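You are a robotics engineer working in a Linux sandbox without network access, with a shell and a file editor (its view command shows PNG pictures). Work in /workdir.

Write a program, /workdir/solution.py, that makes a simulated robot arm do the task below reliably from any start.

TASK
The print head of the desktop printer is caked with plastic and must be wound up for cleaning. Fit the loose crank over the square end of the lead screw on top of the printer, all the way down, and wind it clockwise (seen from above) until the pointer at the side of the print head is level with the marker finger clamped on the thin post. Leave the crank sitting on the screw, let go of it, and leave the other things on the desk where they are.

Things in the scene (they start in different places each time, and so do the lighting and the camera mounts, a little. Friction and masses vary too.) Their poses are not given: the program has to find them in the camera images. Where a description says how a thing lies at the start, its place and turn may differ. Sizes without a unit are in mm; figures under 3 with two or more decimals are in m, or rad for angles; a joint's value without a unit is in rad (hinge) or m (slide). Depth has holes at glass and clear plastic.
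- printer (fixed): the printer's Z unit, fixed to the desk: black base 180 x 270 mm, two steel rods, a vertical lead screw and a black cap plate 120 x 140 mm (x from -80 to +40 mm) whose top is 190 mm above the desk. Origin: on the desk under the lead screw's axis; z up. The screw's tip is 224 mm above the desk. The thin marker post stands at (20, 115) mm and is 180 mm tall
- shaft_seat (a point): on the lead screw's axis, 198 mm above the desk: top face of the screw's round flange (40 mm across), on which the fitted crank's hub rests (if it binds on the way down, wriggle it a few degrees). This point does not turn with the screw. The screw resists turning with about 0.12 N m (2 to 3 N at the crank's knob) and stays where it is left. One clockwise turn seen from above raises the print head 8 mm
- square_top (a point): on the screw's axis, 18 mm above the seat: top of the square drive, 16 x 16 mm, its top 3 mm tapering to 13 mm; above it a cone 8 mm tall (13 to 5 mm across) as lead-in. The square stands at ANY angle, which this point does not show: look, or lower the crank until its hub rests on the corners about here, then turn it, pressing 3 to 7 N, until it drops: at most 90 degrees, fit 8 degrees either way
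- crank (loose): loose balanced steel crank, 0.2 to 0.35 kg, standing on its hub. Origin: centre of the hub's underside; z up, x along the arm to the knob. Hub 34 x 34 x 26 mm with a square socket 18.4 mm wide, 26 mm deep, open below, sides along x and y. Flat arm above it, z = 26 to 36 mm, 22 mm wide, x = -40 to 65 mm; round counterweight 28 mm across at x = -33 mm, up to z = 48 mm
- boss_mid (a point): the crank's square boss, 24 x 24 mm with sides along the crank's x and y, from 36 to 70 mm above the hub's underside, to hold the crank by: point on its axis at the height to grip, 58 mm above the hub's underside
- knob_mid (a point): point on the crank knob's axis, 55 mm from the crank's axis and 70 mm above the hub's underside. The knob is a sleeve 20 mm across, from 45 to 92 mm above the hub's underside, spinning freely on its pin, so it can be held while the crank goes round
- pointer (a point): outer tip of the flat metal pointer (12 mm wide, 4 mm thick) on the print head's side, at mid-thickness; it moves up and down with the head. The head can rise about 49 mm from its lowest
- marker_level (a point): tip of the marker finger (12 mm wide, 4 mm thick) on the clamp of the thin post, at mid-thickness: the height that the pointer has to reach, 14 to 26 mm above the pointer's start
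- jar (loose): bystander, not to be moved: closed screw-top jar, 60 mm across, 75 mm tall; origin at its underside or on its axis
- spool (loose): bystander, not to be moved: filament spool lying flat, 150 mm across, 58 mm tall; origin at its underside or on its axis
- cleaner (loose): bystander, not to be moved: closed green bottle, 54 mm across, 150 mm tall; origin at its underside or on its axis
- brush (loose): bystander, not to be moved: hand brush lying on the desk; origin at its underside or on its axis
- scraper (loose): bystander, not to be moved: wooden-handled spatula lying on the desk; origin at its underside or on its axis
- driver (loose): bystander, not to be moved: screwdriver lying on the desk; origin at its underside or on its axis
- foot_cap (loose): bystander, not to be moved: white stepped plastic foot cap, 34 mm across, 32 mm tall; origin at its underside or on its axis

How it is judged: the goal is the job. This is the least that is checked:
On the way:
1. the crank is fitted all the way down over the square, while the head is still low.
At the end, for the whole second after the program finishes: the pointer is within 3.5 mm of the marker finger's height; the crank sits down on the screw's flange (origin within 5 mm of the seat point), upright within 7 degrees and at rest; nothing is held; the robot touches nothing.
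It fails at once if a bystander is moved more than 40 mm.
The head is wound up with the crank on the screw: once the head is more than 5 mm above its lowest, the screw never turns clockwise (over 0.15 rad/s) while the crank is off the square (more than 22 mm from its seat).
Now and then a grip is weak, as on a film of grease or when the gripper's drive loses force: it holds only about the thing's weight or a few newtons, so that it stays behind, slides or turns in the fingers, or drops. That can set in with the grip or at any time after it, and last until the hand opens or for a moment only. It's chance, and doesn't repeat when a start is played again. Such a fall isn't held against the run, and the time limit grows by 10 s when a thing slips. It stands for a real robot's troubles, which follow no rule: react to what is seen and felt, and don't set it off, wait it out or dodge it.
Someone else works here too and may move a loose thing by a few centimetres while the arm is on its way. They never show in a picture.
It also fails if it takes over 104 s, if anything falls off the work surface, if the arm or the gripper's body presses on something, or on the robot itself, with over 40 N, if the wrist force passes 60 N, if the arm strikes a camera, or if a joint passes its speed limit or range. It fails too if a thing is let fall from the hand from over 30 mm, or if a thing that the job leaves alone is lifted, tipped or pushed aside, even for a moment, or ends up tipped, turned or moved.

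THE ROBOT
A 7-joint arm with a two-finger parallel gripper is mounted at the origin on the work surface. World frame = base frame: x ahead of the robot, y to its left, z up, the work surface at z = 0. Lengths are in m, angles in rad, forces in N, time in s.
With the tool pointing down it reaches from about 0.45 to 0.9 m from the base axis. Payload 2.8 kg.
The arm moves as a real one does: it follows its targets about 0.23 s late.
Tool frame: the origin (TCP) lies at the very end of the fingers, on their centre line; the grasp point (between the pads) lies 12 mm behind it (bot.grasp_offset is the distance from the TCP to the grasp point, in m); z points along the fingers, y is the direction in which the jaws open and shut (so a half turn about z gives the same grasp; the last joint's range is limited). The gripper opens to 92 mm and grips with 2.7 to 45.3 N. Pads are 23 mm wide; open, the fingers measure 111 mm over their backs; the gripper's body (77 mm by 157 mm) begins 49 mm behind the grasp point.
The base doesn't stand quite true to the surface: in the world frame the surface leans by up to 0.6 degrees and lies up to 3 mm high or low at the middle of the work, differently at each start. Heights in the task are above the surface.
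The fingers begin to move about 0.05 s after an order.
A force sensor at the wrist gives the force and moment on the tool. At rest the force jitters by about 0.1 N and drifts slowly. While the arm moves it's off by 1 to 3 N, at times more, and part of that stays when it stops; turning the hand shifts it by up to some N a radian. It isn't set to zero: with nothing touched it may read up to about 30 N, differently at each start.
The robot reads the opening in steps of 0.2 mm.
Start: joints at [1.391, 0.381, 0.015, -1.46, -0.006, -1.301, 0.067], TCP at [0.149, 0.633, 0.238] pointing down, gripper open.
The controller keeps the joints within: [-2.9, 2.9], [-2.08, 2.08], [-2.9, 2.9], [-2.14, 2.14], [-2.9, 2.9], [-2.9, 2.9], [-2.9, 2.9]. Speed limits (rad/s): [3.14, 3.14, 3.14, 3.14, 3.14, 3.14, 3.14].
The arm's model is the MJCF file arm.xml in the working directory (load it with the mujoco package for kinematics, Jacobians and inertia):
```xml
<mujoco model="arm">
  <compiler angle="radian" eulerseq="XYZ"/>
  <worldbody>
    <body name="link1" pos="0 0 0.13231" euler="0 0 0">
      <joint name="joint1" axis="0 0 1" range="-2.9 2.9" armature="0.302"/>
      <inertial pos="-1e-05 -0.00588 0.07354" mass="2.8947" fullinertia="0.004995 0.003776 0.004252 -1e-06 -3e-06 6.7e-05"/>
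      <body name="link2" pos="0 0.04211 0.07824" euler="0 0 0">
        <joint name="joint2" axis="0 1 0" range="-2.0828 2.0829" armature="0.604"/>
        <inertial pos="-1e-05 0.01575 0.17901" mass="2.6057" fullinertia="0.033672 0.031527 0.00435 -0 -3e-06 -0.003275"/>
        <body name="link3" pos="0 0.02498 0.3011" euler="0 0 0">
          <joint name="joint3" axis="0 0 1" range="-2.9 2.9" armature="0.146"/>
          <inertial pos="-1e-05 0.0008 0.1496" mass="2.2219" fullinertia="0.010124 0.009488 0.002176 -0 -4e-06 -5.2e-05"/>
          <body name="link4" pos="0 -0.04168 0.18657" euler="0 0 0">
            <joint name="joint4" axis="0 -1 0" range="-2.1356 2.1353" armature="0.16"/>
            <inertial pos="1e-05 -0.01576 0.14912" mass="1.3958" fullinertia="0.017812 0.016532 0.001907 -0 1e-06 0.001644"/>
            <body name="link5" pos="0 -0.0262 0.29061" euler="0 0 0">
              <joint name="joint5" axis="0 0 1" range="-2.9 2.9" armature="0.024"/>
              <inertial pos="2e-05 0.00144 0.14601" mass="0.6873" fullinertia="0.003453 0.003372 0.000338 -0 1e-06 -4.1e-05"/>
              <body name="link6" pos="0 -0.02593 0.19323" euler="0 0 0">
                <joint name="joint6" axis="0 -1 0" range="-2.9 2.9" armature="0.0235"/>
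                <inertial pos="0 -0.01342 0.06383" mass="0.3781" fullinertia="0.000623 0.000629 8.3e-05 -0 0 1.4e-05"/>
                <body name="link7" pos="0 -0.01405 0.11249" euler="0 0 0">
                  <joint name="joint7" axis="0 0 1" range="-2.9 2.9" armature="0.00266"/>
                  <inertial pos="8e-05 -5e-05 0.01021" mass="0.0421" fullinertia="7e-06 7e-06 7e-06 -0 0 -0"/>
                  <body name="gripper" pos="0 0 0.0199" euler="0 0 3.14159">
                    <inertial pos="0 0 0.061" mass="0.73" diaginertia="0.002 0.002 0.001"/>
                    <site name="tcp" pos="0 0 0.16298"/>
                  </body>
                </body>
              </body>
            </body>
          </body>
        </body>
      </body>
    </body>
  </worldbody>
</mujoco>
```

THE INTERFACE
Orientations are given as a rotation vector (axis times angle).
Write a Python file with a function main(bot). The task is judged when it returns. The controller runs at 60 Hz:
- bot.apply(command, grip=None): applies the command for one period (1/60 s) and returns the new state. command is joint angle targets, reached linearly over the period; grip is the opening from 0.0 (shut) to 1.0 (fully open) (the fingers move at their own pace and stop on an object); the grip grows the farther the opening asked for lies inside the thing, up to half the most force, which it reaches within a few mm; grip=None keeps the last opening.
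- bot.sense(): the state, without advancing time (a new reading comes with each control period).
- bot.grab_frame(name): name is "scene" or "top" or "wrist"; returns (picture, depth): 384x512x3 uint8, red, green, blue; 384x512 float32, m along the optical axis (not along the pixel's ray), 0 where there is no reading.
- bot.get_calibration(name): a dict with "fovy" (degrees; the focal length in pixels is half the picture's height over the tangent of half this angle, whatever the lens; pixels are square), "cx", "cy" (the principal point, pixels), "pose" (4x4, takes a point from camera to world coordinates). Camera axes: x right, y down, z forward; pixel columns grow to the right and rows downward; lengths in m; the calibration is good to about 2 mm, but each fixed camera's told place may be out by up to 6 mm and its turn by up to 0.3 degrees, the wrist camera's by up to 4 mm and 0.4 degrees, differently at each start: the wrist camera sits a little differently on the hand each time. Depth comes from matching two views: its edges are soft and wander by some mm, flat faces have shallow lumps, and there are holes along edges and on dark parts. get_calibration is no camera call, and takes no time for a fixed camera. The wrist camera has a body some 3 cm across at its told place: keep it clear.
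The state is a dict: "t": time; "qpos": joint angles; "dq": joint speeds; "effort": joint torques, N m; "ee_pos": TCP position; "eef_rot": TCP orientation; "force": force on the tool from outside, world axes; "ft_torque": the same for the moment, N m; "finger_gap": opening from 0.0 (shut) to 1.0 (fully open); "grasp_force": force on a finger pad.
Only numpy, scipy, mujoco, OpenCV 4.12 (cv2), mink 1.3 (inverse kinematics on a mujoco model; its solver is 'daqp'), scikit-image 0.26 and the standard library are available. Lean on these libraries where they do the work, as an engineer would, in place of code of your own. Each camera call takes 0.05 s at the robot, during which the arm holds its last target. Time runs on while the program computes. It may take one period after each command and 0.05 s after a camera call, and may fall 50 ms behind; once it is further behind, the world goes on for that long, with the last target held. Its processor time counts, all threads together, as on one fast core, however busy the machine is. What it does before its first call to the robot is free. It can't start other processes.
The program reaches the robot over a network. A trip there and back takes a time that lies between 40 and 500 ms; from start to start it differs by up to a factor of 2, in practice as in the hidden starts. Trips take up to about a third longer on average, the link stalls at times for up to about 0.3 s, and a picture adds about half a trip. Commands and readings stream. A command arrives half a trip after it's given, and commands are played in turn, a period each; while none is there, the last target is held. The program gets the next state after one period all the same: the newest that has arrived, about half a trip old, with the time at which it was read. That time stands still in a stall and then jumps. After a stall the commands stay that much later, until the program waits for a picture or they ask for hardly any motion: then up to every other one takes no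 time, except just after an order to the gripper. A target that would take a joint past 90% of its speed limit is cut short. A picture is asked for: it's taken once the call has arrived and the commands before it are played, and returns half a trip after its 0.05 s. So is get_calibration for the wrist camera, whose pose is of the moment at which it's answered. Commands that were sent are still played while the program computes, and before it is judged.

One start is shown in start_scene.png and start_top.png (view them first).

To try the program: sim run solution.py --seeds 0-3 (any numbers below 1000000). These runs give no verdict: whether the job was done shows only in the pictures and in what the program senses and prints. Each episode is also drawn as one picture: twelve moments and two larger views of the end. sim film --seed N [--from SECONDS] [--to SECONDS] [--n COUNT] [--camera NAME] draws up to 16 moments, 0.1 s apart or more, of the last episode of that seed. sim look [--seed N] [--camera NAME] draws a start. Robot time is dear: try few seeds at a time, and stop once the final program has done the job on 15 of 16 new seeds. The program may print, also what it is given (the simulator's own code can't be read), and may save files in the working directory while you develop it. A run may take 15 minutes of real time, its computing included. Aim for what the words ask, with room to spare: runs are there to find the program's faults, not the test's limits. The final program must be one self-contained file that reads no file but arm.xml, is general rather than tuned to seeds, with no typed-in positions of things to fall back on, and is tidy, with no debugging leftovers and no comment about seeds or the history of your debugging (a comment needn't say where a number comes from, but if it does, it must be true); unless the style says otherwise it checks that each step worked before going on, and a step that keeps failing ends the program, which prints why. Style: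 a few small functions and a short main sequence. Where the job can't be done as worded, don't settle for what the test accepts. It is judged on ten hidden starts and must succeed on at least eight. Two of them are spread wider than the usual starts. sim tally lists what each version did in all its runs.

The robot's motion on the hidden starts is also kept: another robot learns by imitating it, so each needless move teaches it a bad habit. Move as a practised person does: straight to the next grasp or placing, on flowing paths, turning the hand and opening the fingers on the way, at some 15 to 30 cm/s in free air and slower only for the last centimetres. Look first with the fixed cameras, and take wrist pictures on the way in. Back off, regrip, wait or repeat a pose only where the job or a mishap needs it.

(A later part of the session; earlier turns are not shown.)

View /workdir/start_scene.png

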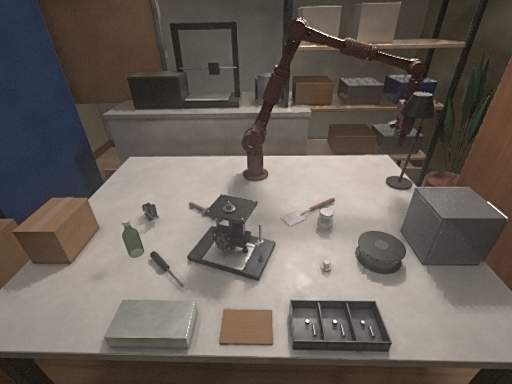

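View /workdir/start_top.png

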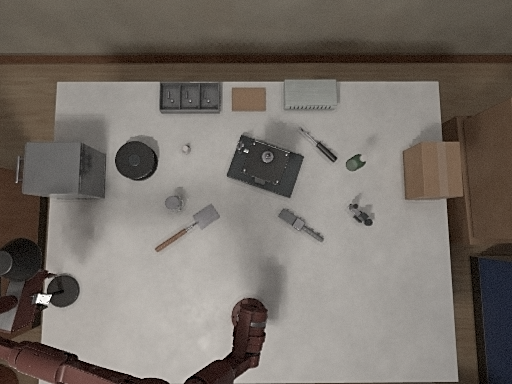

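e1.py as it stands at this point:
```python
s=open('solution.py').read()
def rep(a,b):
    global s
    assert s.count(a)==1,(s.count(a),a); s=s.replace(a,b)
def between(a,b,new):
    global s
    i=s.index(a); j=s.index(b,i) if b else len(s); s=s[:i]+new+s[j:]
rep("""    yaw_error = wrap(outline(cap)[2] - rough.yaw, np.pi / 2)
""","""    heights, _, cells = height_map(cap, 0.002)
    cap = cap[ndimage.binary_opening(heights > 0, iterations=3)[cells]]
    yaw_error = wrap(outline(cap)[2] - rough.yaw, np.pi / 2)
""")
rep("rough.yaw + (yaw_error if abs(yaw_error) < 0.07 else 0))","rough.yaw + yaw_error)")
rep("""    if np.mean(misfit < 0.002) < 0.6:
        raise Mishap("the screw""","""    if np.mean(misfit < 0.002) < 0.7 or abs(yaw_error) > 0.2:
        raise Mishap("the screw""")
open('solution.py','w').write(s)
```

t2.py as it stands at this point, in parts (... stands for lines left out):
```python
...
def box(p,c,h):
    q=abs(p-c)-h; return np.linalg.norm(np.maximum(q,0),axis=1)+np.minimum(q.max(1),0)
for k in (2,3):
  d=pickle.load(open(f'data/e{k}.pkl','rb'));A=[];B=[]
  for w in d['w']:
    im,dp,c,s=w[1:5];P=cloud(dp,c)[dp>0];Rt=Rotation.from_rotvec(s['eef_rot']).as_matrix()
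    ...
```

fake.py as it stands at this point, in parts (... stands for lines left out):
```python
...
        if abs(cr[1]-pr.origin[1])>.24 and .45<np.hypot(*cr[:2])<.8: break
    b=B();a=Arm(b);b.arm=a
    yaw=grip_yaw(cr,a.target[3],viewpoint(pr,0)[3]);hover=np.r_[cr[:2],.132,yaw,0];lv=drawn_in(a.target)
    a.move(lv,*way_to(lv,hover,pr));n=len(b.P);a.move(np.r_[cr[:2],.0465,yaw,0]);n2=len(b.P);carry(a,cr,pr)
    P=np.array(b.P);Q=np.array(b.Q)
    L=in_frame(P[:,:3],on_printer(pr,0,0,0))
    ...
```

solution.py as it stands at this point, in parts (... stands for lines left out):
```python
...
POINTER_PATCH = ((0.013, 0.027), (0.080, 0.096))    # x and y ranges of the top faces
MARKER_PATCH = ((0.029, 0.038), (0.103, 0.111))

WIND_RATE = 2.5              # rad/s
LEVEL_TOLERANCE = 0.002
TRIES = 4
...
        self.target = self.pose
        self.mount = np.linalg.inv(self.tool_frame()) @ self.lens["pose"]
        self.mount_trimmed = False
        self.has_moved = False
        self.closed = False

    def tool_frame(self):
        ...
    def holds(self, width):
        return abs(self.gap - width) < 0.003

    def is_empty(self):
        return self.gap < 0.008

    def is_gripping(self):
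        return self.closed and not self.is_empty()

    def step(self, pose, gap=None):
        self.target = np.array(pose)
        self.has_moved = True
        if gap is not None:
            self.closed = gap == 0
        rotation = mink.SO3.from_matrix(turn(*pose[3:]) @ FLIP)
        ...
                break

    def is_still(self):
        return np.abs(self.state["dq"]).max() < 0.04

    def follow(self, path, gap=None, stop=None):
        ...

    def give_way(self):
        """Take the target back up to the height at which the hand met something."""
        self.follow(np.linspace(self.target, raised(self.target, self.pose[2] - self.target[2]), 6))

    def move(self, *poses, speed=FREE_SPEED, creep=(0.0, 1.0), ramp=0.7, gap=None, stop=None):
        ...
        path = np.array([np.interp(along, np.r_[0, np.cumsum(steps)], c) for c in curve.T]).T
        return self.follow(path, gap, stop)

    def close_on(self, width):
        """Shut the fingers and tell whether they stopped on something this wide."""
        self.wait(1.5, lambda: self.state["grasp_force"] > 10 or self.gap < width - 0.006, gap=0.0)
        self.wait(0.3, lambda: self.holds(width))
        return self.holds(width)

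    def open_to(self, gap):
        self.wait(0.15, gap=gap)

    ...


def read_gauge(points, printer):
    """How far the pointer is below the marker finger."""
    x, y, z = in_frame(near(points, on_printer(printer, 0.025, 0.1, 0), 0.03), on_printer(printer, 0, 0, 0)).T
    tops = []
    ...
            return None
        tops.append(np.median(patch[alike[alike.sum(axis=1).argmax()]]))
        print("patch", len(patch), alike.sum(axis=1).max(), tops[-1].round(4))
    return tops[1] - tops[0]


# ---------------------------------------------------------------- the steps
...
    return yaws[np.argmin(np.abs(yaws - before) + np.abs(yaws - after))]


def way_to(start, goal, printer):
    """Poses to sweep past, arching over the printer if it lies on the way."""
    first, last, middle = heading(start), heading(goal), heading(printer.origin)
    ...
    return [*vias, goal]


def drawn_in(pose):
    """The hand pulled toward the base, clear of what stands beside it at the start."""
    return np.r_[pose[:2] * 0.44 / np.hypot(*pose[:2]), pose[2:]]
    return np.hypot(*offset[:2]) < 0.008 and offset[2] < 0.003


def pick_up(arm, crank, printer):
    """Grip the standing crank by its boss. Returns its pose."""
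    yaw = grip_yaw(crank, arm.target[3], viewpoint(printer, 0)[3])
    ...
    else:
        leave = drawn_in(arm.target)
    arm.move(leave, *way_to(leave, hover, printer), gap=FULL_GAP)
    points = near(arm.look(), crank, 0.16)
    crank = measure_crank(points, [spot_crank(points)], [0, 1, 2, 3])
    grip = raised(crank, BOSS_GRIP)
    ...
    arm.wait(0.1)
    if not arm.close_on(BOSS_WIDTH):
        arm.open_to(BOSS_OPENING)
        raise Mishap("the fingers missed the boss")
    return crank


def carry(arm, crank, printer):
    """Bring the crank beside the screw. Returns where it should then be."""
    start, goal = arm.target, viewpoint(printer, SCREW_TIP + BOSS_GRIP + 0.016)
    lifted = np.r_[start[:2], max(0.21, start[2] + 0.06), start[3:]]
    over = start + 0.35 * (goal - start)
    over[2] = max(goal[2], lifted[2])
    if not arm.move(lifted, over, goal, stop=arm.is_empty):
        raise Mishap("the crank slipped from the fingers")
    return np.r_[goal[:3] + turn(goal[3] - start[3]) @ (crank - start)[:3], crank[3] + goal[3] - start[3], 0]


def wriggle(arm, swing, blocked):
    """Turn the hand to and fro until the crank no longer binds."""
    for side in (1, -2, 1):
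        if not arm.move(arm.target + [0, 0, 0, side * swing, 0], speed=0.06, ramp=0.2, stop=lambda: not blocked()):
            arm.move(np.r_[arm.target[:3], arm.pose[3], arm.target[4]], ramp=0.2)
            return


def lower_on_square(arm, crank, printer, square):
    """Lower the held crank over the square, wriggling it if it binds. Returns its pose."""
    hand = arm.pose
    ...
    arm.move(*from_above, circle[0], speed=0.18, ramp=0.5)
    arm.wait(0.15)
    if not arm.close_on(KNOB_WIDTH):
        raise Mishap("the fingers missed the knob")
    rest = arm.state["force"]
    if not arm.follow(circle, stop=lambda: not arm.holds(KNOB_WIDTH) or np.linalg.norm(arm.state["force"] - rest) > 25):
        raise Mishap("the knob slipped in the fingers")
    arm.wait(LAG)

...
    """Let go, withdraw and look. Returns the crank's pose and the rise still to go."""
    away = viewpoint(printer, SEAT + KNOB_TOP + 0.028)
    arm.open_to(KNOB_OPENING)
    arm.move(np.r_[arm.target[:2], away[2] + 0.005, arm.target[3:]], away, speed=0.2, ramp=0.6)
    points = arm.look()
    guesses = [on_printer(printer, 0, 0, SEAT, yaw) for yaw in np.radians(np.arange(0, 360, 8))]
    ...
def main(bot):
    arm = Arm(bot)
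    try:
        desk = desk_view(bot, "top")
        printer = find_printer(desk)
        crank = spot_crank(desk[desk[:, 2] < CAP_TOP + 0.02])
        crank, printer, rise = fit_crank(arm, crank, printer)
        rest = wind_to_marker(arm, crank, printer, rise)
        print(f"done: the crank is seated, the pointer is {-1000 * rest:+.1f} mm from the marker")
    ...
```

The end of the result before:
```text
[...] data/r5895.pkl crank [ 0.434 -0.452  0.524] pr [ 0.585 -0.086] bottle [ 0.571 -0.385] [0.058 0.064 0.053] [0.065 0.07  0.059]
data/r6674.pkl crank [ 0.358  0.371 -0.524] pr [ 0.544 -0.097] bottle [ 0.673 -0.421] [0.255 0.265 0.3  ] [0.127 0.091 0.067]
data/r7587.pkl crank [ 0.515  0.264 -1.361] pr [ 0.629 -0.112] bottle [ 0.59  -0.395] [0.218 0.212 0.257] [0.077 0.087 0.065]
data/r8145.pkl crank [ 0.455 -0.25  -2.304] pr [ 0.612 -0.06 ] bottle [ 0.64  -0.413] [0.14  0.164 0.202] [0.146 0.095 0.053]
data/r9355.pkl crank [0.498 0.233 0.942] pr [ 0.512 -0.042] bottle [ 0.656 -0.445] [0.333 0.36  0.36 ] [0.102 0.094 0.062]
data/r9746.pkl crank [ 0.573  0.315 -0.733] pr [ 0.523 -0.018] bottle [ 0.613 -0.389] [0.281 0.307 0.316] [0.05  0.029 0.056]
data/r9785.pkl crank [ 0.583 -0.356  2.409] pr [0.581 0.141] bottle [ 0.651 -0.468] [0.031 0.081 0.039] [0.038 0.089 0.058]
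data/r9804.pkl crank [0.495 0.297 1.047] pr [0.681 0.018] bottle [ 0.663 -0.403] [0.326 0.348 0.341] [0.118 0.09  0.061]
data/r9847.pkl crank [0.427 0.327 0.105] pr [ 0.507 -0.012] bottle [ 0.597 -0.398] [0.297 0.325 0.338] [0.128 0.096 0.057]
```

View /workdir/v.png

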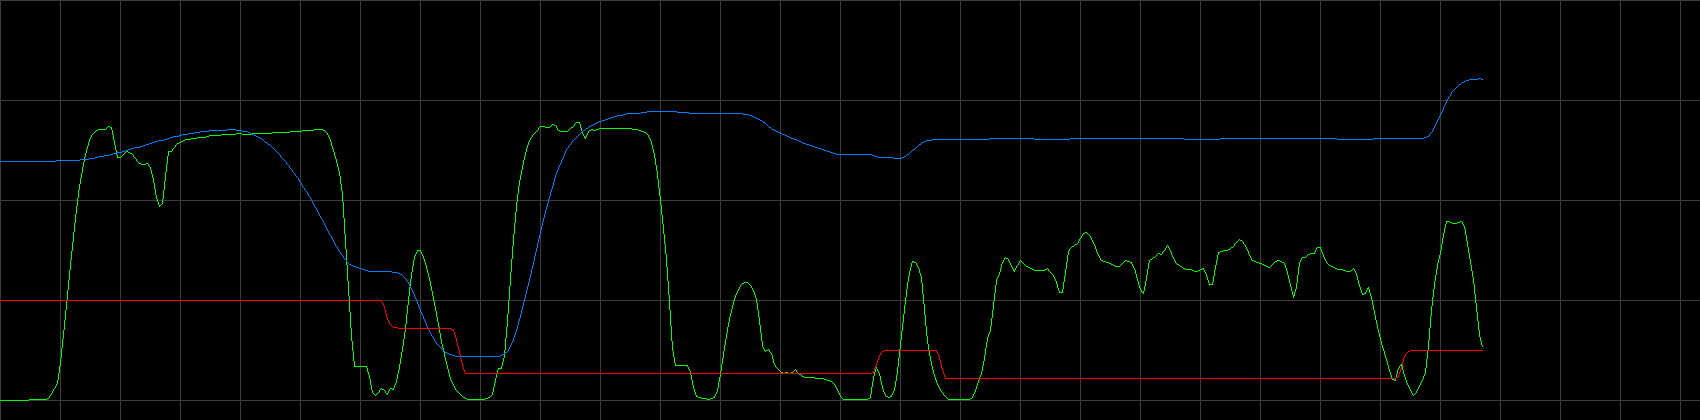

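```bash
cd /workdir; cat ed.py > e1.py; cat >> e1.py <<'E'
import re
s=re.sub(r'\n *print\("(spot|crank|screw|patch|mount|moved|fit|rise)",.*','',s)
rep("        self.has_moved = False\n","")
rep("        self.has_moved = True\n","")
rep("""        return np.abs(self.state["dq"]).max() < 0.04""","""        return np.abs(self.state["dq"]).max() < 0.06""")
between("    def is_empty","    def step",'''    def is_empty(self):
        return self.gap < 0.008

    def is_gripping(self):
        return self.closed and not self.is_empty()

    def is_firm(self):
        return self.state["grasp_force"] > 10

''')
between("    def close_on","    def open_to",'''    def close_on(self, width):
        """Shut the fingers and tell whether they hold something this wide firmly."""
        self.wait(1.3, lambda: self.is_empty() or (self.is_firm() and self.holds(width)), gap=0.0)
        return self.is_firm() and self.holds(width)

''')
rep("""    return tops[1] - tops[0]
""","""    rise = tops[1] - tops[0]
    return rise if abs(rise) < 0.032 else None


def survey(bot):
    \"\"\"The printer and the crank, roughly, from the fixed cameras.\"\"\"
    for camera in ("top", "scene", "top"):
        points = desk_view(bot, camera)
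        with suppress(Mishap):
            return find_printer(points), spot_crank(points[points[:, 2] < CAP_TOP + 0.02])
    raise Mishap("the fixed cameras do not show both the printer and the crank")
""")
rep('"""How far the pointer is below the marker finger."""','"""How far the pointer is below the marker finger, or None if that cannot be seen."""')
between("def way_to","def drawn_in",'''def arch(start, goal, printer):
    """Poses that lead round the base and over the printer, if it lies on the way."""
    first, last, middle = heading(start), heading(goal), heading(printer.origin)
    if (middle - first) * (last - middle) <= 0:
        return []
    vias = []
    for share in np.clip((middle - first) / (last - first) + np.array([-0.4, 0.4]) / abs(last - first), 0, 1):
        via = start + share * (goal - start)
        reach = np.interp(share, [0, 1], [np.hypot(*start[:2]), np.hypot(*goal[:2])])
        via[:2] = reach * turn(first + share * (last - first))[:2, 0]
        via[2] = max(via[2], SCREW_TIP + 0.045)
        vias.append(via)
    return vias


''')
between("def pick_up","    points = near(arm.look(), crank",'''def is_at_printer(pose, printer):
    return np.hypot(*(pose[:2] - printer.origin[:2])) < 0.12


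def pick_up(arm, crank, printer, from_start):
    """Grip the standing crank by its boss. Returns its pose."""
    yaw = grip_yaw(crank, arm.target[3], viewpoint(printer, 0)[3])
    hover = np.r_[crank[:2], crank[2] + HOVER, yaw, 0]
    if from_start:
        leave, above = drawn_in(arm.target), raised(hover, 0.05)
        way = [leave, *arch(leave, above, printer), above]
    else:
        way = [at_height(hover, max(arm.target[2], hover[2]))]
    arm.move(*way, hover, gap=FULL_GAP)
''')
rep('"the fingers missed the boss"','"the fingers did not get a firm hold of the boss"')
rep('"the fingers missed the knob"','"the fingers did not get a firm hold of the knob"')
between("def carry","def wriggle",'''def carry(arm, crank, printer):
    """Bring the crank beside the screw. Returns where it should then be."""
    start, goal = arm.target, viewpoint(printer, CARRY_HEIGHT)
    lifted = at_height(start, max(0.21, start[2] + 0.06))
    over = at_height(start + 0.35 * (goal - start), max(goal[2], lifted[2]))

    def losing_it():
        """A weak grip is given up only while the way back is the shorter one."""
        early = np.linalg.norm((arm.target - start)[:3]) < np.linalg.norm((arm.target - goal)[:3])
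        return arm.is_empty() or (early and not arm.is_firm())

    if not arm.move(lifted, over, goal, ramp=0.8, stop=losing_it):
        raise Mishap("the crank slipped in the fingers")
    swing = goal[3] - start[3]
    return np.r_[goal[:3] + turn(swing) @ (crank - start)[:3], crank[3] + swing, 0]


''')
between("def lower_on_square","def wind(",'''def press_home(arm, goal):
    """Bring the hand over `goal` and down to it, wriggling the crank if it binds."""
    blocked, touching = pushed(arm, 7), pushed(arm, 4)
    clear = SCREW_TIP - SEAT
    down = arm.move(raised(goal, clear + 0.016), raised(goal, clear + 0.006), raised(goal, -0.001),
                    speed=0.16, creep=(clear + 0.003, 0.022), ramp=0.5,
                    stop=lambda: arm.target[2] < goal[2] + clear and blocked())
    swings = [0.15, 0.8, 0.8]
    while not down:
        arm.give_way()
        if arm.target[2] < goal[2] + 0.002 or not swings:
            return
        arm.wait(0.4)
        wriggle(arm, swings.pop(0), touching)
        down = arm.move(at_height(arm.target, goal[2] - 0.001), speed=0.015, ramp=0.3, stop=blocked)


def lower_on_square(arm, crank, printer, square):
    """Turn the held crank to match the square and seat it. Returns its pose."""
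    hand = arm.pose
    seat = np.r_[on_printer(printer, 0, 0, SEAT)[:3], crank[3] + wrap(square - crank[3], np.pi / 2), 0]
    rotation = turn(*seat[3:]) @ turn(*crank[3:]).T
    goal = np.r_[seat[:3] + rotation @ (hand - crank)[:3], hand[3] + seat[3] - crank[3],
                 hand[4] - crank[4] * np.cos(crank[3] - hand[3])]
    press_home(arm, goal)
    points = arm.look()
    crank = measure_held_crank(points, seat + arm.pose - goal)
    if not is_seated(crank, printer):
        if crank[2] < seat[2] + SCREW_TIP - SEAT - 0.004:    # the screw holds it
            arm.open_to(BOSS_OPENING)
        raise Mishap("the crank did not go all the way down")
    return crank


def put_back(arm, grip, printer):
    """Stand the held crank where it was picked up."""
    height = CARRY_HEIGHT + 0.04 if is_at_printer(arm.target, printer) else arm.target[2]
    arm.move(at_height(arm.target, height), at_height(grip, height), raised(grip, 0.03))
    arm.wait(0.4)
    if not arm.move(raised(grip, -0.01), speed=0.025, ramp=0.3, stop=pushed(arm, 5)):
        arm.give_way()
    arm.open_to(BOSS_OPENING)


def search(arm, crank, printer):
    """Find the crank again, with the hand open and lifted clear of it."""
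    floor = SQUARE_TOP if is_at_printer(arm.target, printer) else crank[2]
    for height in (floor + HOVER, SCREW_TIP + HOVER + 0.04):
        arm.move(np.r_[arm.target[:2], max(height, arm.target[2]), arm.target[3], 0], speed=0.2, gap=FULL_GAP)
        for camera in ("wrist", "top", "scene"):
            points = arm.look() if camera == "wrist" else desk_view(arm.bot, camera)
            with suppress(Mishap):
                return spot_crank(points[points[:, 2] < SCREW_TIP + KNOB_TOP + 0.01])
    raise Mishap("the crank is no longer to be found standing upright")


def fit_crank(arm, crank, printer):
    """Get the crank seated on the screw. Returns its pose, the printer's and the rise to go."""
    for attempt in range(TRIES):
        grip = None
        try:
            crank = pick_up(arm, crank, printer, from_start=attempt == 0)
            grip = arm.target
            held = carry(arm, crank, printer)
            points = arm.look()
            printer, square = measure_printer(points, printer)
            rise = read_gauge(points, printer)
            return lower_on_square(arm, measure_held_crank(points, held), printer, square), printer, rise
        except Mishap as mishap:
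            print("mishap:", mishap)
        if arm.is_gripping():
            put_back(arm, grip, printer)
        crank = search(arm, crank, printer)
        if is_seated(crank, printer):
            return crank, printer, None
    raise Mishap("the crank could not be fitted")


''')
rep("""    if not arm.follow(circle, stop=lambda: not arm.holds(KNOB_WIDTH) or np.linalg.norm(arm.state["force"] - rest) > 25):
""","""
    def losing_it():
        return not arm.holds(KNOB_WIDTH) or np.linalg.norm(arm.state["force"] - rest) > 25

    if not arm.follow(circle, stop=losing_it):
""")
rep("arm.move(np.r_[arm.target[:2], away[2] + 0.005, arm.target[3:]], away,","arm.move(at_height(arm.target, away[2] + 0.005), away,")
rep("""        desk = desk_view(bot, "top")
        printer = find_printer(desk)
        crank = spot_crank(desk[desk[:, 2] < CAP_TOP + 0.02])
""","""        printer, crank = survey(bot)
""")
rep("def near(","def at_height(pose, height):\n    return raised(pose, height - pose[2])\n\n\ndef near(")
rep("raised(self.target, self.pose[2] - self.target[2])","at_height(self.target, self.pose[2])")
rep("WIND_RATE = 2.5 ","# The job\nHOVER = KNOB_TOP + 0.04      # height of the TCP over the crank's foot for a look\nCARRY_HEIGHT = SCREW_TIP + BOSS_GRIP + 0.016\nWIND_RATE = 2.5 ")
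open('solution.py','w').write(s)
E
python e1.py; sed -i 's/a.move(lv,\*way_to(lv,hover,pr))/ab=raised(hover,.05);a.move(lv,*arch(lv,ab,pr),ab,hover)/' fake.py; python fake.py; python - <<'E'
from solution import *
import pickle
for k in (2,3):
    d=pickle.load(open(f'data/e{k}.pkl','rb'))
    class B:
        def get_calibration(s,n): return d[n][2]
        def grab_frame(s,n): return d[n][:2]
    print(survey(B()))
    try: print(find_printer(desk_view(B(),'scene')))
    except Mishap as e: print(e)
E
cat solution.py
```

```text
0 [ 0.600 -0.070] [0.360 0.270 0.000 2.590 0.000] [0.000 0.775 2.129 1.285 1.000 1.000 0.048 0.113 2.817]
1 [0.580 0.140] [ 0.580 -0.330  0.000  2.280  0.000] [0.000 0.662 1.923 0.439 0.075 0.132 0.046 0.113 5.133]
2 [ 0.530 -0.020] [0.510 0.350 0.000 2.730 0.000] [0.000 0.671 1.917 1.088 1.000 1.000 0.047 0.113 2.950]
3 [0.540 0.030] [ 0.480  0.350  0.000 -1.710  0.000] [0.000 0.695 1.927 0.726 1.000 1.000 0.046 0.113 2.567]
13 [ 0.500 -0.030] [ 0.370  0.280  0.000 -0.530  0.000] [0.000 1.472 2.102 1.873 1.000 1.000 0.043 0.113 2.617]
32 [0.620 0.050] [ 0.380 -0.270  0.000  0.470  0.000] [0.000 0.684 2.106 0.985 1.000 1.000 0.044 0.113 4.467]
(Printer(origin=array([ 0.51193272, -0.03909756,  0.        ]), yaw=np.float64(-0.38652946955939216)), array([ 0.49721444,  0.24054121, -0.00327707,  0.83775804,  0.        ]))
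Printer(origin=array([ 0.51199592, -0.04424236,  0.        ]), yaw=np.float64(-0.3804695796569706))
(Printer(origin=array([ 0.58569673, -0.08488542,  0.        ]), yaw=np.float64(0.22593511338651373)), array([ 0.44154083, -0.45281834, -0.00499057,  0.62831853,  0.        ]))
Printer(origin=array([ 0.59245983, -0.09168836,  0.        ]), yaw=np.float64(0.21135698622417687))
"""Fit the crank on the printer's lead screw and wind the head up to the marker.

A pose, of the hand or of the crank, is (x, y, z, yaw, pitch): the hand points
straight down and the crank stands upright at pitch 0. Units are m, rad, N, s.
"""
from collections import namedtuple
from contextlib import suppress

import cv2
import mink
import mujoco
import numpy as np
from scipy import ndimage
from scipy.interpolate import BSpline
from scipy.optimize import least_squares
from scipy.spatial.transform import Rotation

# Arm and gripper
DT = 1 / 60
LAG = 0.23
LAG_SHRINK = 0.008           # share of a circle's radius that the lag takes, per (rad/s)^2
FREE_SPEED = 0.28
TURN_RADIUS = 0.17           # path length that a radian of hand turn counts for
WRIST_RANGE = 2.75           # usable hand yaw either side of the arm's heading
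FULL_GAP = 0.092
PAD_HALF_WIDTH = 0.0115
FLIP = np.diag([1.0, -1.0, -1.0])

# Crank, in its own frame
BOSS_WIDTH, BOSS_GRIP = 0.024, 0.0465       # grip heights are those of the TCP
KNOB_WIDTH, KNOB_GRIP = 0.020, 0.062
KNOB_RADIUS, KNOB_TOP = 0.055, 0.092
BOSS_OPENING, KNOB_OPENING = 0.066, 0.046

# Printer, in its own frame
CAP_SIZE, CAP_TOP, CAP_CENTRE = (0.120, 0.140), 0.190, -0.020
SEAT, SQUARE_TOP, SCREW_TIP = 0.198, 0.216, 0.224
RISE_PER_TURN = 0.008
POINTER_PATCH = ((0.013, 0.027), (0.080, 0.096))    # x and y ranges of the top faces
MARKER_PATCH = ((0.029, 0.038), (0.103, 0.111))

# The job
HOVER = KNOB_TOP + 0.04      # height of the TCP over the crank's foot for a look
CARRY_HEIGHT = SCREW_TIP + BOSS_GRIP + 0.016
WIND_RATE = 2.5              # rad/s
LEVEL_TOLERANCE = 0.002
TRIES = 4

Printer = namedtuple("Printer", "origin yaw")


class Mishap(Exception):
    """A step did not work; the message says how."""


# ---------------------------------------------------------------- geometry

def wrap(angle, period=2 * np.pi):
    return (angle + period / 2) % period - period / 2


def turn(yaw, pitch=0.0):
    return Rotation.from_euler("ZY", [yaw, pitch]).as_matrix()


def heading(point):
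    return np.arctan2(point[1], point[0])


def raised(pose, height):
    return pose + [0, 0, height, 0, 0]


def at_height(pose, height):
    return raised(pose, height - pose[2])


def near(points, centre, radius):
    return points[np.hypot(*(points[:, :2] - centre[:2]).T) < radius]


def thinned(points, count):
    return points[::len(points) // count + 1]


def in_frame(points, pose):
    return (points - pose[:3]) @ turn(*pose[3:])


def on_printer(printer, x, y, z, yaw=0.0):
    return np.r_[printer.origin + turn(printer.yaw) @ [x, y, z], printer.yaw + yaw, 0.0]


def box_distance(p, centre, half):
    q = np.abs(p - centre) - half
    return np.linalg.norm(np.maximum(q, 0), axis=1) + np.minimum(q.max(axis=1), 0)


def cylinder_distance(p, x, radius, low, high):
    flat = np.c_[np.hypot(p[:, 0] - x, p[:, 1]), p[:, 2]]
    return box_distance(flat, (0, (low + high) / 2), (radius, (high - low) / 2))


def crank_distance(p):
    """Signed distance to the crank: hub, arm, boss, counterweight and knob."""
    return np.min([box_distance(p, (0, 0, 0.013), (0.017, 0.017, 0.013)),
                   box_distance(p, (0.0125, 0, 0.031), (0.0525, 0.011, 0.005)),
                   box_distance(p, (0, 0, 0.053), (0.012, 0.012, 0.017)),
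                   cylinder_distance(p, -0.033, 0.014, 0.026, 0.048),
                   cylinder_distance(p, KNOB_RADIUS, 0.010, 0.045, KNOB_TOP)], axis=0)


def screw_distance(p):
    """Signed distance to the screw's end: flange, square and cone."""
    z = p[:, 2]
    half = np.interp(z, [SQUARE_TOP - 0.003, SQUARE_TOP], [0.008, 0.0065])
    radius = np.interp(z, [SQUARE_TOP, SCREW_TIP], [0.0065, 0.0025])
    return np.min([cylinder_distance(p, 0, 0.020, CAP_TOP, SEAT),
                   np.maximum(np.abs(p[:, :2]).max(axis=1) - half, z - SQUARE_TOP),
                   np.maximum(np.hypot(p[:, 0], p[:, 1]) - radius, z - SCREW_TIP)], axis=0)


def fit_shape(distance, points, guess, free):
    """Refine the `free` entries of a pose. Returns it and the points' misfits."""
    def pose_of(values):
        pose = np.array(guess, float)
        pose[free] = values
        return pose

    points = thinned(points, 700)
    fit = least_squares(lambda v: distance(in_frame(points, pose_of(v))), np.array(guess)[free],
                        loss="cauchy", f_scale=0.001, max_nfev=20, ftol=1e-3, gtol=None,
                        x_scale=np.array([1, 1, 1, 30, 30])[free])
    return pose_of(fit.x), np.abs(fit.fun)


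# ---------------------------------------------------------------- the arm

class Arm:
    """Cartesian moves of the hand, and the wrist camera."""

    def __init__(self, bot):
        model = mujoco.MjModel.from_xml_path("arm.xml")
        self.config = mink.Configuration(model)
        self.hand_task = mink.FrameTask("tcp", "site", 1.0, 0.5)
        self.elbow_task = mink.PostureTask(model, [0, 0, 1, 0, 0, 0, 0])
        self.limits = [mink.ConfigurationLimit(model)]
        self.bot = bot
        self.lens = bot.get_calibration("wrist")
        self.state = bot.sense()
        self.config.update(self.state["qpos"])
        self.elbow_task.set_target_from_configuration(self.config)
        self.target = np.zeros(5)
        self.target = self.pose
        self.mount = np.linalg.inv(self.tool_frame()) @ self.lens["pose"]
        self.mount_trimmed = False
        self.closed = False

    def tool_frame(self):
        frame = np.eye(4)
        frame[:3, :3] = Rotation.from_rotvec(self.state["eef_rot"]).as_matrix()
        frame[:3, 3] = self.state["ee_pos"]
        return frame

    @property
    def pose(self):
        yaw, pitch, _ = Rotation.from_matrix(self.tool_frame()[:3, :3] @ FLIP).as_euler("ZYX")
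        return np.r_[self.state["ee_pos"], self.target[3] + wrap(yaw - self.target[3]), pitch]

    @property
    def gap(self):
        return self.state["finger_gap"] * FULL_GAP

    def holds(self, width):
        return abs(self.gap - width) < 0.003

    def is_empty(self):
        return self.gap < 0.008

    def is_gripping(self):
        return self.closed and not self.is_empty()

    def is_firm(self):
        return self.state["grasp_force"] > 10

    def step(self, pose, gap=None):
        self.target = np.array(pose)
        if gap is not None:
            self.closed = gap == 0
        rotation = mink.SO3.from_matrix(turn(*pose[3:]) @ FLIP)
        self.hand_task.set_target(mink.SE3.from_rotation_and_translation(rotation, pose[:3]))
        for _ in range(2):
            speed = mink.solve_ik(self.config, [self.hand_task, self.elbow_task], DT, "daqp",
                                  damping=1e-6, limits=self.limits)
            self.config.integrate_inplace(speed, DT)
        self.state = self.bot.apply(self.config.q, None if gap is None else gap / FULL_GAP)

    def wait(self, timeout, done=None, gap=None):
        for _ in range(round(timeout / DT)):
            self.step(self.target, gap)
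            if done and done():
                break

    def is_still(self):
        return np.abs(self.state["dq"]).max() < 0.06

    def follow(self, path, gap=None, stop=None):
        """Play a path to its end, or break off and return False once stop() is true."""
        for pose in path:
            self.step(pose, gap)
            if stop and stop():
                return False
        return True

    def give_way(self):
        """Take the target back up to the height at which the hand met something."""
        self.follow(np.linspace(self.target, at_height(self.target, self.pose[2]), 6))

    def move(self, *poses, speed=FREE_SPEED, creep=(0.0, 1.0), ramp=0.7, gap=None, stop=None):
        """Sweep past `poses` to the last; `creep` is the (length, speed) of a slow finish."""
        corners = np.array([self.target, *poses])
        degree = min(len(poses), 2)
        knots = np.r_[[0] * degree, np.linspace(0, 1, len(corners) - degree + 1), [1] * degree]
        curve = BSpline(knots, corners, degree)(np.linspace(0, 1, 300))
        steps = np.linalg.norm(np.diff(curve, axis=0) * [1, 1, 1, TURN_RADIUS, TURN_RADIUS], axis=1)
        left = np.cumsum(steps[::-1])[::-1]
        times = np.r_[0, np.cumsum(steps / np.where(left <= creep[0], creep[1], speed))]
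        ticks = np.linspace(0, times[-1], max(round(times[-1] / DT), 6))
        along = smoothed(np.interp(ticks, times, np.r_[0, np.cumsum(steps)]), ramp)
        path = np.array([np.interp(along, np.r_[0, np.cumsum(steps)], c) for c in curve.T]).T
        return self.follow(path, gap, stop)

    def close_on(self, width):
        """Shut the fingers and tell whether they hold something this wide firmly."""
        self.wait(1.3, lambda: self.is_empty() or (self.is_firm() and self.holds(width)), gap=0.0)
        return self.is_firm() and self.holds(width)

    def open_to(self, gap):
        self.wait(0.15, gap=gap)

    def look(self):
        """World points seen by the wrist camera, without those on the fingers."""
        self.wait(LAG)
        for _ in range(TRIES):
            _, depth = self.bot.grab_frame("wrist")
            self.state = self.bot.sense()
            if self.is_still():
                break
            self.wait(1.0, self.is_still)
        points = unproject(depth, self.lens, self.mount)
        if not self.mount_trimmed and self.gap > FULL_GAP - 0.004:
            error = mount_error(points)
            self.mount[:3, 3] -= error
            points -= error
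            self.mount_trimmed = True
        x, y, z = points.T
        fingers = (z < 0.004) & (np.abs(x) < PAD_HALF_WIDTH + 0.004) & (np.abs(y) > self.gap / 2 - 0.002)
        frame = self.tool_frame()
        return points[~fingers & (z > -0.052)] @ frame[:3, :3].T + frame[:3, 3]


def smoothed(progress, ramp):
    """The same progress, a value each period, with its changes of speed spread over `ramp`."""
    window = np.hanning(round(ramp / DT))
    return np.convolve(np.pad(progress, len(window) - 3, mode="edge"), window / window.sum(), "valid")


# ---------------------------------------------------------------- seeing

def unproject(depth, lens, frame):
    focal = depth.shape[0] / 2 / np.tan(np.radians(lens["fovy"]) / 2)
    rows, columns = np.nonzero(depth)
    z = depth[rows, columns]
    rays = np.c_[(columns - lens["cx"]) / focal * z, (rows - lens["cy"]) / focal * z, z]
    return rays @ frame[:3, :3].T + frame[:3, 3]


def mount_error(points):
    """How far the open fingers seem to be from their true place in the tool frame."""
    x, y, z = points[(np.abs(points[:, 2] + 0.024) < 0.014) & (np.abs(points[:, 0]) < 0.02)].T
    faces, fronts = [], []
    for side in (-1, 1):
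        pad = (np.abs(x) < 0.005) & (np.abs(side * y - FULL_GAP / 2) < 0.012)
        if pad.sum() < 30:
            return np.zeros(3)
        faces.append(np.median(y[pad]))
        fronts.append(np.median(x[(x > 0.003) & (np.abs(side * (y - faces[-1]) - 0.003) < 0.002)]))
    return np.array([np.mean(fronts) - PAD_HALF_WIDTH, np.mean(faces), 0.0])


def desk_view(bot, camera):
    """Points within reach seen by a fixed camera, with z measured from the desk."""
    lens = bot.get_calibration(camera)
    points = unproject(bot.grab_frame(camera)[1], lens, lens["pose"])
    reach = np.hypot(points[:, 0], points[:, 1])
    points = points[(points[:, 0] > 0.15) & (reach > 0.3) & (reach < 0.9) & (points[:, 2] > -0.04)]
    desk = thinned(points[points[:, 2] < 0.03], 3000)
    for _ in range(4):
        terms = np.c_[desk[:, :2], np.ones(len(desk))]
        plane = np.linalg.lstsq(terms, desk[:, 2], rcond=None)[0]
        misfit = np.abs(terms @ plane - desk[:, 2])
        desk = desk[misfit < 3 * np.median(misfit)]
    points[:, 2] -= points[:, :2] @ plane[:2] + plane[2]
    return points


def height_map(points, cell):
    """Highest z in each cell of a grid, the grid's corner, and each point's cell."""
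    corner = points[:, :2].min(axis=0)
    cells = tuple(((points[:, :2] - corner) / cell).round().astype(int).T)
    heights = np.zeros([c.max() + 1 for c in cells])
    np.maximum.at(heights, cells, points[:, 2])
    return heights, corner, cells


def outline(points):
    """Centre, (short, long) sides and the short sides' direction of a flat rectangle."""
    centre, sides, angle = cv2.minAreaRect(points[:, :2].astype(np.float32))
    return np.array(centre), np.sort(sides), np.radians(angle + 90 * (sides[0] > sides[1]))


def find_printer(points):
    """The printer, from its cap plate and the screw that stands off the plate's centre."""
    high = points[np.abs(points[:, 2] - CAP_TOP - 0.012) < 0.026]
    heights, _, cells = height_map(high, 0.005)
    labels = ndimage.label(heights > 0)[0][cells]
    for label in np.flatnonzero(np.bincount(labels) > 300):
        cap = high[labels == label]
        centre, sides, yaw = outline(cap)
        if np.abs(sides - CAP_SIZE).max() < 0.018:
            middle = near(cap, centre, 0.04)
            screw = middle[np.argsort(middle[:, 2])[-20:], :2].mean(axis=0)
            yaw = heading(screw - centre) + wrap(yaw - heading(screw - centre), np.pi)
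            return Printer(np.r_[centre, 0] - CAP_CENTRE * turn(yaw)[:, 0], wrap(yaw))
    raise Mishap("the printer is not to be seen")


def spot_crank(points):
    """Rough pose of an upright crank: a knob-like peak with the crank's profile beside it."""
    cell, margin = 0.004, 32
    heights, corner, _ = height_map(points, cell)
    heights = ndimage.median_filter(ndimage.grey_closing(np.pad(heights, margin), 2), 3)
    ring = np.zeros((15, 15), bool)
    ring[::14, 7] = ring[7, ::14] = ring[2::10, 2::10] = True
    knobs = np.argwhere((heights > KNOB_TOP - 0.025)
                        & (heights > ndimage.rank_filter(heights, -2, footprint=ring) + 0.03))
    if len(knobs):
        x, z = np.array([(0, KNOB_TOP), (-0.027, 0.036), (-0.050, 0.070), (-0.060, 0.070), (-0.088, 0.048)]).T
        beside = [(along, side) for along in (0, -0.027, -0.055, -0.088) for side in (-0.028, 0.028)]
        probes = np.array([*zip(x, 0 * x), *beside, (-0.118, 0)])
        yaws = np.radians(np.arange(-180, 180, 6))
        misfits, floors = [], []
        for yaw in yaws:
            spots = knobs[:, None] + (probes @ turn(yaw)[:2, :2].T / cell).round().astype(int)
            tops, sides = np.split(heights[spots[..., 0], spots[..., 1]], [len(x)], axis=1)
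            floor = np.median(tops - z, axis=1, keepdims=True)
            misfits.append(np.minimum(np.abs(tops - z - floor), 0.03).mean(axis=1)
                           + np.clip(sides - floor - 0.02, 0, 0.03).mean(axis=1) + (floor[:, 0] < -0.015))
            floors.append(floor[:, 0])
        i, k = np.unravel_index(np.argmin(misfits), np.shape(misfits))
        if misfits[i][k] < 0.009:
            knob = corner + (knobs[k] - margin) * cell
            return np.r_[knob - KNOB_RADIUS * turn(yaws[i])[:2, 0], floors[i][k], yaws[i], 0]
    raise Mishap("no upright crank is to be seen")


def measure_crank(points, guesses, free):
    """Exact pose of the crank in wrist camera points, starting from the best of `guesses`."""
    points = near(points, guesses[0], 0.09)
    points = points[points[:, 2] > min(guess[2] for guess in guesses) + 0.008]
    sample = thinned(points, 800)
    guess = max(guesses, key=lambda g: np.sum(np.abs(crank_distance(in_frame(sample, g))) < 0.003))
    points = points[(crank_distance(in_frame(points, guess)) < 0.012) & (points[:, 2] > guess[2] + 0.008)]
    if len(points) > 1500:
        pose, misfit = fit_shape(crank_distance, points, guess, free)
        if np.mean(misfit < 0.002) > 0.7:
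            return pose
    raise Mishap("the crank is not where it was expected")


def measure_held_crank(points, expected):
    """Exact pose of the crank in the fingers, in which it may have slid up or down."""
    slides = sorted(np.arange(-0.024, 0.022, 0.004), key=abs)
    return measure_crank(points, [raised(expected, slide) for slide in slides], [0, 1, 2, 3, 4])


def measure_printer(points, rough):
    """Exact pose of the printer and the angle of the square, from wrist camera points."""
    around = near(points, rough.origin, 0.05)
    level = np.median(around[np.abs(around[:, 2] - CAP_TOP) < 0.015, 2])
    cap = near(points[np.abs(points[:, 2] - level) < 0.003], on_printer(rough, CAP_CENTRE, 0, 0), 0.105)
    heights, _, cells = height_map(cap, 0.002)
    cap = cap[ndimage.binary_opening(heights > 0, iterations=3)[cells]]
    yaw_error = wrap(outline(cap)[2] - rough.yaw, np.pi / 2)
    end = around[(around[:, 2] > level + 0.004) & (around[:, 2] < level + 0.038)]
    flange = end[end[:, 2] < level + 0.011]
    if len(flange) < 300:
        raise Mishap("the screw is not to be seen")
    guess = np.r_[np.median(flange[:, :2], axis=0), level - CAP_TOP]
    end = near(end, guess, 0.027)
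    fits = [fit_shape(screw_distance, end, np.r_[guess, angle, 0], [0, 1, 2, 3]) for angle in (0, np.pi / 6, np.pi / 3)]
    screw, misfit = min(fits, key=lambda fit: np.minimum(fit[1], 0.002).mean())
    if np.mean(misfit < 0.002) < 0.7 or abs(yaw_error) > 0.2:
        raise Mishap("the screw is not to be seen")
    return Printer(screw[:3], rough.yaw + yaw_error), screw[3]


def read_gauge(points, printer):
    """How far the pointer is below the marker finger, or None if that cannot be seen."""
    x, y, z = in_frame(near(points, on_printer(printer, 0.025, 0.1, 0), 0.03), on_printer(printer, 0, 0, 0)).T
    tops = []
    for (x0, x1), (y0, y1) in (POINTER_PATCH, MARKER_PATCH):
        patch = z[(x > x0) & (x < x1) & (y > y0) & (y < y1) & (z > 0.06) & (z < 0.15)]
        alike = np.abs(patch - patch[:, None]) < 0.002
        if alike.sum(axis=1).max(initial=0) < 20:
            return None
        tops.append(np.median(patch[alike[alike.sum(axis=1).argmax()]]))
    rise = tops[1] - tops[0]
    return rise if abs(rise) < 0.032 else None


def survey(bot):
    """The printer and the crank, roughly, from the fixed cameras."""
    for camera in ("top", "scene", "top"):
        points = desk_view(bot, camera)
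        with suppress(Mishap):
            return find_printer(points), spot_crank(points[points[:, 2] < CAP_TOP + 0.02])
    raise Mishap("the fixed cameras do not show both the printer and the crank")


# ---------------------------------------------------------------- the steps

def viewpoint(printer, height):
    """Hand pose from which the wrist camera sees the screw, the pointer and the marker."""
    return on_printer(printer, -0.044, 0.050, height, yaw=0.38)


def grip_yaw(crank, before, after):
    """The hand yaw along the crank's arm that needs least turning on the way."""
    yaws = crank[3] + np.pi * np.arange(-3, 4)
    yaws = yaws[np.abs(yaws - heading(crank)) < WRIST_RANGE]
    return yaws[np.argmin(np.abs(yaws - before) + np.abs(yaws - after))]


def arch(start, goal, printer):
    """Poses that lead round the base and over the printer, if it lies on the way."""
    first, last, middle = heading(start), heading(goal), heading(printer.origin)
    if (middle - first) * (last - middle) <= 0:
        return []
    vias = []
    for share in np.clip((middle - first) / (last - first) + np.array([-0.4, 0.4]) / abs(last - first), 0, 1):
        via = start + share * (goal - start)
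        reach = np.interp(share, [0, 1], [np.hypot(*start[:2]), np.hypot(*goal[:2])])
        via[:2] = reach * turn(first + share * (last - first))[:2, 0]
        via[2] = max(via[2], SCREW_TIP + 0.045)
        vias.append(via)
    return vias


def drawn_in(pose):
    """The hand pulled toward the base, clear of what stands beside it at the start."""
    return np.r_[pose[:2] * 0.44 / np.hypot(*pose[:2]), pose[2:]]


def pushed(arm, limit):
    """A test of whether the hand meets more than `limit` from below, from now on."""
    rest = arm.state["force"][2]
    return lambda: arm.state["force"][2] - rest > limit


def is_seated(crank, printer):
    offset = crank[:3] - on_printer(printer, 0, 0, SEAT)[:3]
    return np.hypot(*offset[:2]) < 0.008 and offset[2] < 0.003


def is_at_printer(pose, printer):
    return np.hypot(*(pose[:2] - printer.origin[:2])) < 0.12


def pick_up(arm, crank, printer, from_start):
    """Grip the standing crank by its boss. Returns its pose."""
    yaw = grip_yaw(crank, arm.target[3], viewpoint(printer, 0)[3])
    hover = np.r_[crank[:2], crank[2] + HOVER, yaw, 0]
    if from_start:
        leave, above = drawn_in(arm.target), raised(hover, 0.05)
        way = [leave, *arch(leave, above, printer), above]
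    else:
        way = [at_height(hover, max(arm.target[2], hover[2]))]
    arm.move(*way, hover, gap=FULL_GAP)
    points = near(arm.look(), crank, 0.16)
    crank = measure_crank(points, [spot_crank(points)], [0, 1, 2, 3])
    grip = raised(crank, BOSS_GRIP)
    grip[3] = yaw + wrap(crank[3] - yaw, np.pi)
    if not arm.move(raised(grip, 0.075), raised(grip, 0.04), grip, speed=0.16, creep=(0.02, 0.08),
                    ramp=0.5, gap=BOSS_OPENING, stop=pushed(arm, 8)):
        arm.give_way()
        raise Mishap("the fingers landed on something")
    arm.wait(0.1)
    if not arm.close_on(BOSS_WIDTH):
        arm.open_to(BOSS_OPENING)
        raise Mishap("the fingers did not get a firm hold of the boss")
    return crank


def carry(arm, crank, printer):
    """Bring the crank beside the screw. Returns where it should then be."""
    start, goal = arm.target, viewpoint(printer, CARRY_HEIGHT)
    lifted = at_height(start, max(0.21, start[2] + 0.06))
    over = at_height(start + 0.35 * (goal - start), max(goal[2], lifted[2]))

    def losing_it():
        """A weak grip is given up only while the way back is the shorter one."""
        early = np.linalg.norm((arm.target - start)[:3]) < np.linalg.norm((arm.target - goal)[:3])
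        return arm.is_empty() or (early and not arm.is_firm())

    if not arm.move(lifted, over, goal, ramp=0.8, stop=losing_it):
        raise Mishap("the crank slipped in the fingers")
    swing = goal[3] - start[3]
    return np.r_[goal[:3] + turn(swing) @ (crank - start)[:3], crank[3] + swing, 0]


def wriggle(arm, swing, blocked):
    """Turn the hand to and fro until the crank no longer binds."""
    for side in (1, -2, 1):
        if not arm.move(arm.target + [0, 0, 0, side * swing, 0], speed=0.06, ramp=0.2, stop=lambda: not blocked()):
            arm.move(np.r_[arm.target[:3], arm.pose[3], arm.target[4]], ramp=0.2)
            return


def press_home(arm, goal):
    """Bring the hand over `goal` and down to it, wriggling the crank if it binds."""
    blocked, touching = pushed(arm, 7), pushed(arm, 4)
    clear = SCREW_TIP - SEAT
    down = arm.move(raised(goal, clear + 0.016), raised(goal, clear + 0.006), raised(goal, -0.001),
                    speed=0.16, creep=(clear + 0.003, 0.022), ramp=0.5,
                    stop=lambda: arm.target[2] < goal[2] + clear and blocked())
    swings = [0.15, 0.8, 0.8]
    while not down:
        arm.give_way()
        if arm.target[2] < goal[2] + 0.002 or not swings:
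            return
        arm.wait(0.4)
        wriggle(arm, swings.pop(0), touching)
        down = arm.move(at_height(arm.target, goal[2] - 0.001), speed=0.015, ramp=0.3, stop=blocked)


def lower_on_square(arm, crank, printer, square):
    """Turn the held crank to match the square and seat it. Returns its pose."""
    hand = arm.pose
    seat = np.r_[on_printer(printer, 0, 0, SEAT)[:3], crank[3] + wrap(square - crank[3], np.pi / 2), 0]
    rotation = turn(*seat[3:]) @ turn(*crank[3:]).T
    goal = np.r_[seat[:3] + rotation @ (hand - crank)[:3], hand[3] + seat[3] - crank[3],
                 hand[4] - crank[4] * np.cos(crank[3] - hand[3])]
    press_home(arm, goal)
    points = arm.look()
    crank = measure_held_crank(points, seat + arm.pose - goal)
    if not is_seated(crank, printer):
        if crank[2] < seat[2] + SCREW_TIP - SEAT - 0.004:    # the screw holds it
            arm.open_to(BOSS_OPENING)
        raise Mishap("the crank did not go all the way down")
    return crank


def put_back(arm, grip, printer):
    """Stand the held crank where it was picked up."""
    height = CARRY_HEIGHT + 0.04 if is_at_printer(arm.target, printer) else arm.target[2]
    arm.move(at_height(arm.target, height), at_height(grip, height), raised(grip, 0.03))
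    arm.wait(0.4)
    if not arm.move(raised(grip, -0.01), speed=0.025, ramp=0.3, stop=pushed(arm, 5)):
        arm.give_way()
    arm.open_to(BOSS_OPENING)


def search(arm, crank, printer):
    """Find the crank again, with the hand open and lifted clear of it."""
    floor = SQUARE_TOP if is_at_printer(arm.target, printer) else crank[2]
    for height in (floor + HOVER, SCREW_TIP + HOVER + 0.04):
        arm.move(np.r_[arm.target[:2], max(height, arm.target[2]), arm.target[3], 0], speed=0.2, gap=FULL_GAP)
        for camera in ("wrist", "top", "scene"):
            points = arm.look() if camera == "wrist" else desk_view(arm.bot, camera)
            with suppress(Mishap):
                return spot_crank(points[points[:, 2] < SCREW_TIP + KNOB_TOP + 0.01])
    raise Mishap("the crank is no longer to be found standing upright")


def fit_crank(arm, crank, printer):
    """Get the crank seated on the screw. Returns its pose, the printer's and the rise to go."""
    for attempt in range(TRIES):
        grip = None
        try:
            crank = pick_up(arm, crank, printer, from_start=attempt == 0)
            grip = arm.target
            held = carry(arm, crank, printer)
            points = arm.look()
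            printer, square = measure_printer(points, printer)
            rise = read_gauge(points, printer)
            return lower_on_square(arm, measure_held_crank(points, held), printer, square), printer, rise
        except Mishap as mishap:
            print("mishap:", mishap)
        if arm.is_gripping():
            put_back(arm, grip, printer)
        crank = search(arm, crank, printer)
        if is_seated(crank, printer):
            return crank, printer, None
    raise Mishap("the crank could not be fitted")


def wind(arm, crank, rise):
    """Take the knob and turn the crank until the head has risen by `rise`."""
    centre = np.r_[crank[:2], crank[2] + KNOB_GRIP, arm.target[3], 0]
    sweep = -2 * np.pi * rise / RISE_PER_TURN
    angles = crank[3] + smoothed(np.linspace(0, sweep, round(abs(sweep) / WIND_RATE / DT) + 2), 0.7)
    radii = KNOB_RADIUS * (1 + LAG_SHRINK * np.gradient(angles, DT) ** 2)
    circle = centre + radii[:, None] * np.c_[np.cos(angles), np.sin(angles), np.zeros((len(angles), 3))]
    from_above = [raised(circle[0], 0.055), raised(circle[0], 0.035)] if arm.target[2] > centre[2] + 0.03 else []
    arm.open_to(KNOB_OPENING)
    arm.move(*from_above, circle[0], speed=0.18, ramp=0.5)
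    arm.wait(0.15)
    if not arm.close_on(KNOB_WIDTH):
        raise Mishap("the fingers did not get a firm hold of the knob")
    rest = arm.state["force"]

    def losing_it():
        return not arm.holds(KNOB_WIDTH) or np.linalg.norm(arm.state["force"] - rest) > 25

    if not arm.follow(circle, stop=losing_it):
        raise Mishap("the knob slipped in the fingers")
    arm.wait(LAG)


def step_back(arm, printer):
    """Let go, withdraw and look. Returns the crank's pose and the rise still to go."""
    away = viewpoint(printer, SEAT + KNOB_TOP + 0.028)
    arm.open_to(KNOB_OPENING)
    arm.move(at_height(arm.target, away[2] + 0.005), away, speed=0.2, ramp=0.6)
    points = arm.look()
    guesses = [on_printer(printer, 0, 0, SEAT, yaw) for yaw in np.radians(np.arange(0, 360, 8))]
    crank = measure_crank(points, guesses, [0, 1, 2, 3])
    if not is_seated(crank, printer):
        raise Mishap("the crank has come off its seat")
    return crank, read_gauge(points, printer._replace(origin=crank[:3] - [0, 0, SEAT]))


def wind_to_marker(arm, crank, printer, rise):
    """Wind until the pointer is seen level with the marker, and let go."""
    for _ in range(TRIES + 1):
        if rise is not None:
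            try:
                wind(arm, crank, rise)
            except Mishap as mishap:
                print("mishap:", mishap)
        crank, rise = step_back(arm, printer)
        if rise is not None and abs(rise) < LEVEL_TOLERANCE:
            return rise
    raise Mishap("the pointer was not seen to come level with the marker")


def main(bot):
    arm = Arm(bot)
    try:
        printer, crank = survey(bot)
        crank, printer, rise = fit_crank(arm, crank, printer)
        rest = wind_to_marker(arm, crank, printer, rise)
        print(f"done: the crank is seated, the pointer is {-1000 * rest:+.1f} mm from the marker")
    except Mishap as mishap:
        print("stopped:", mishap)
```

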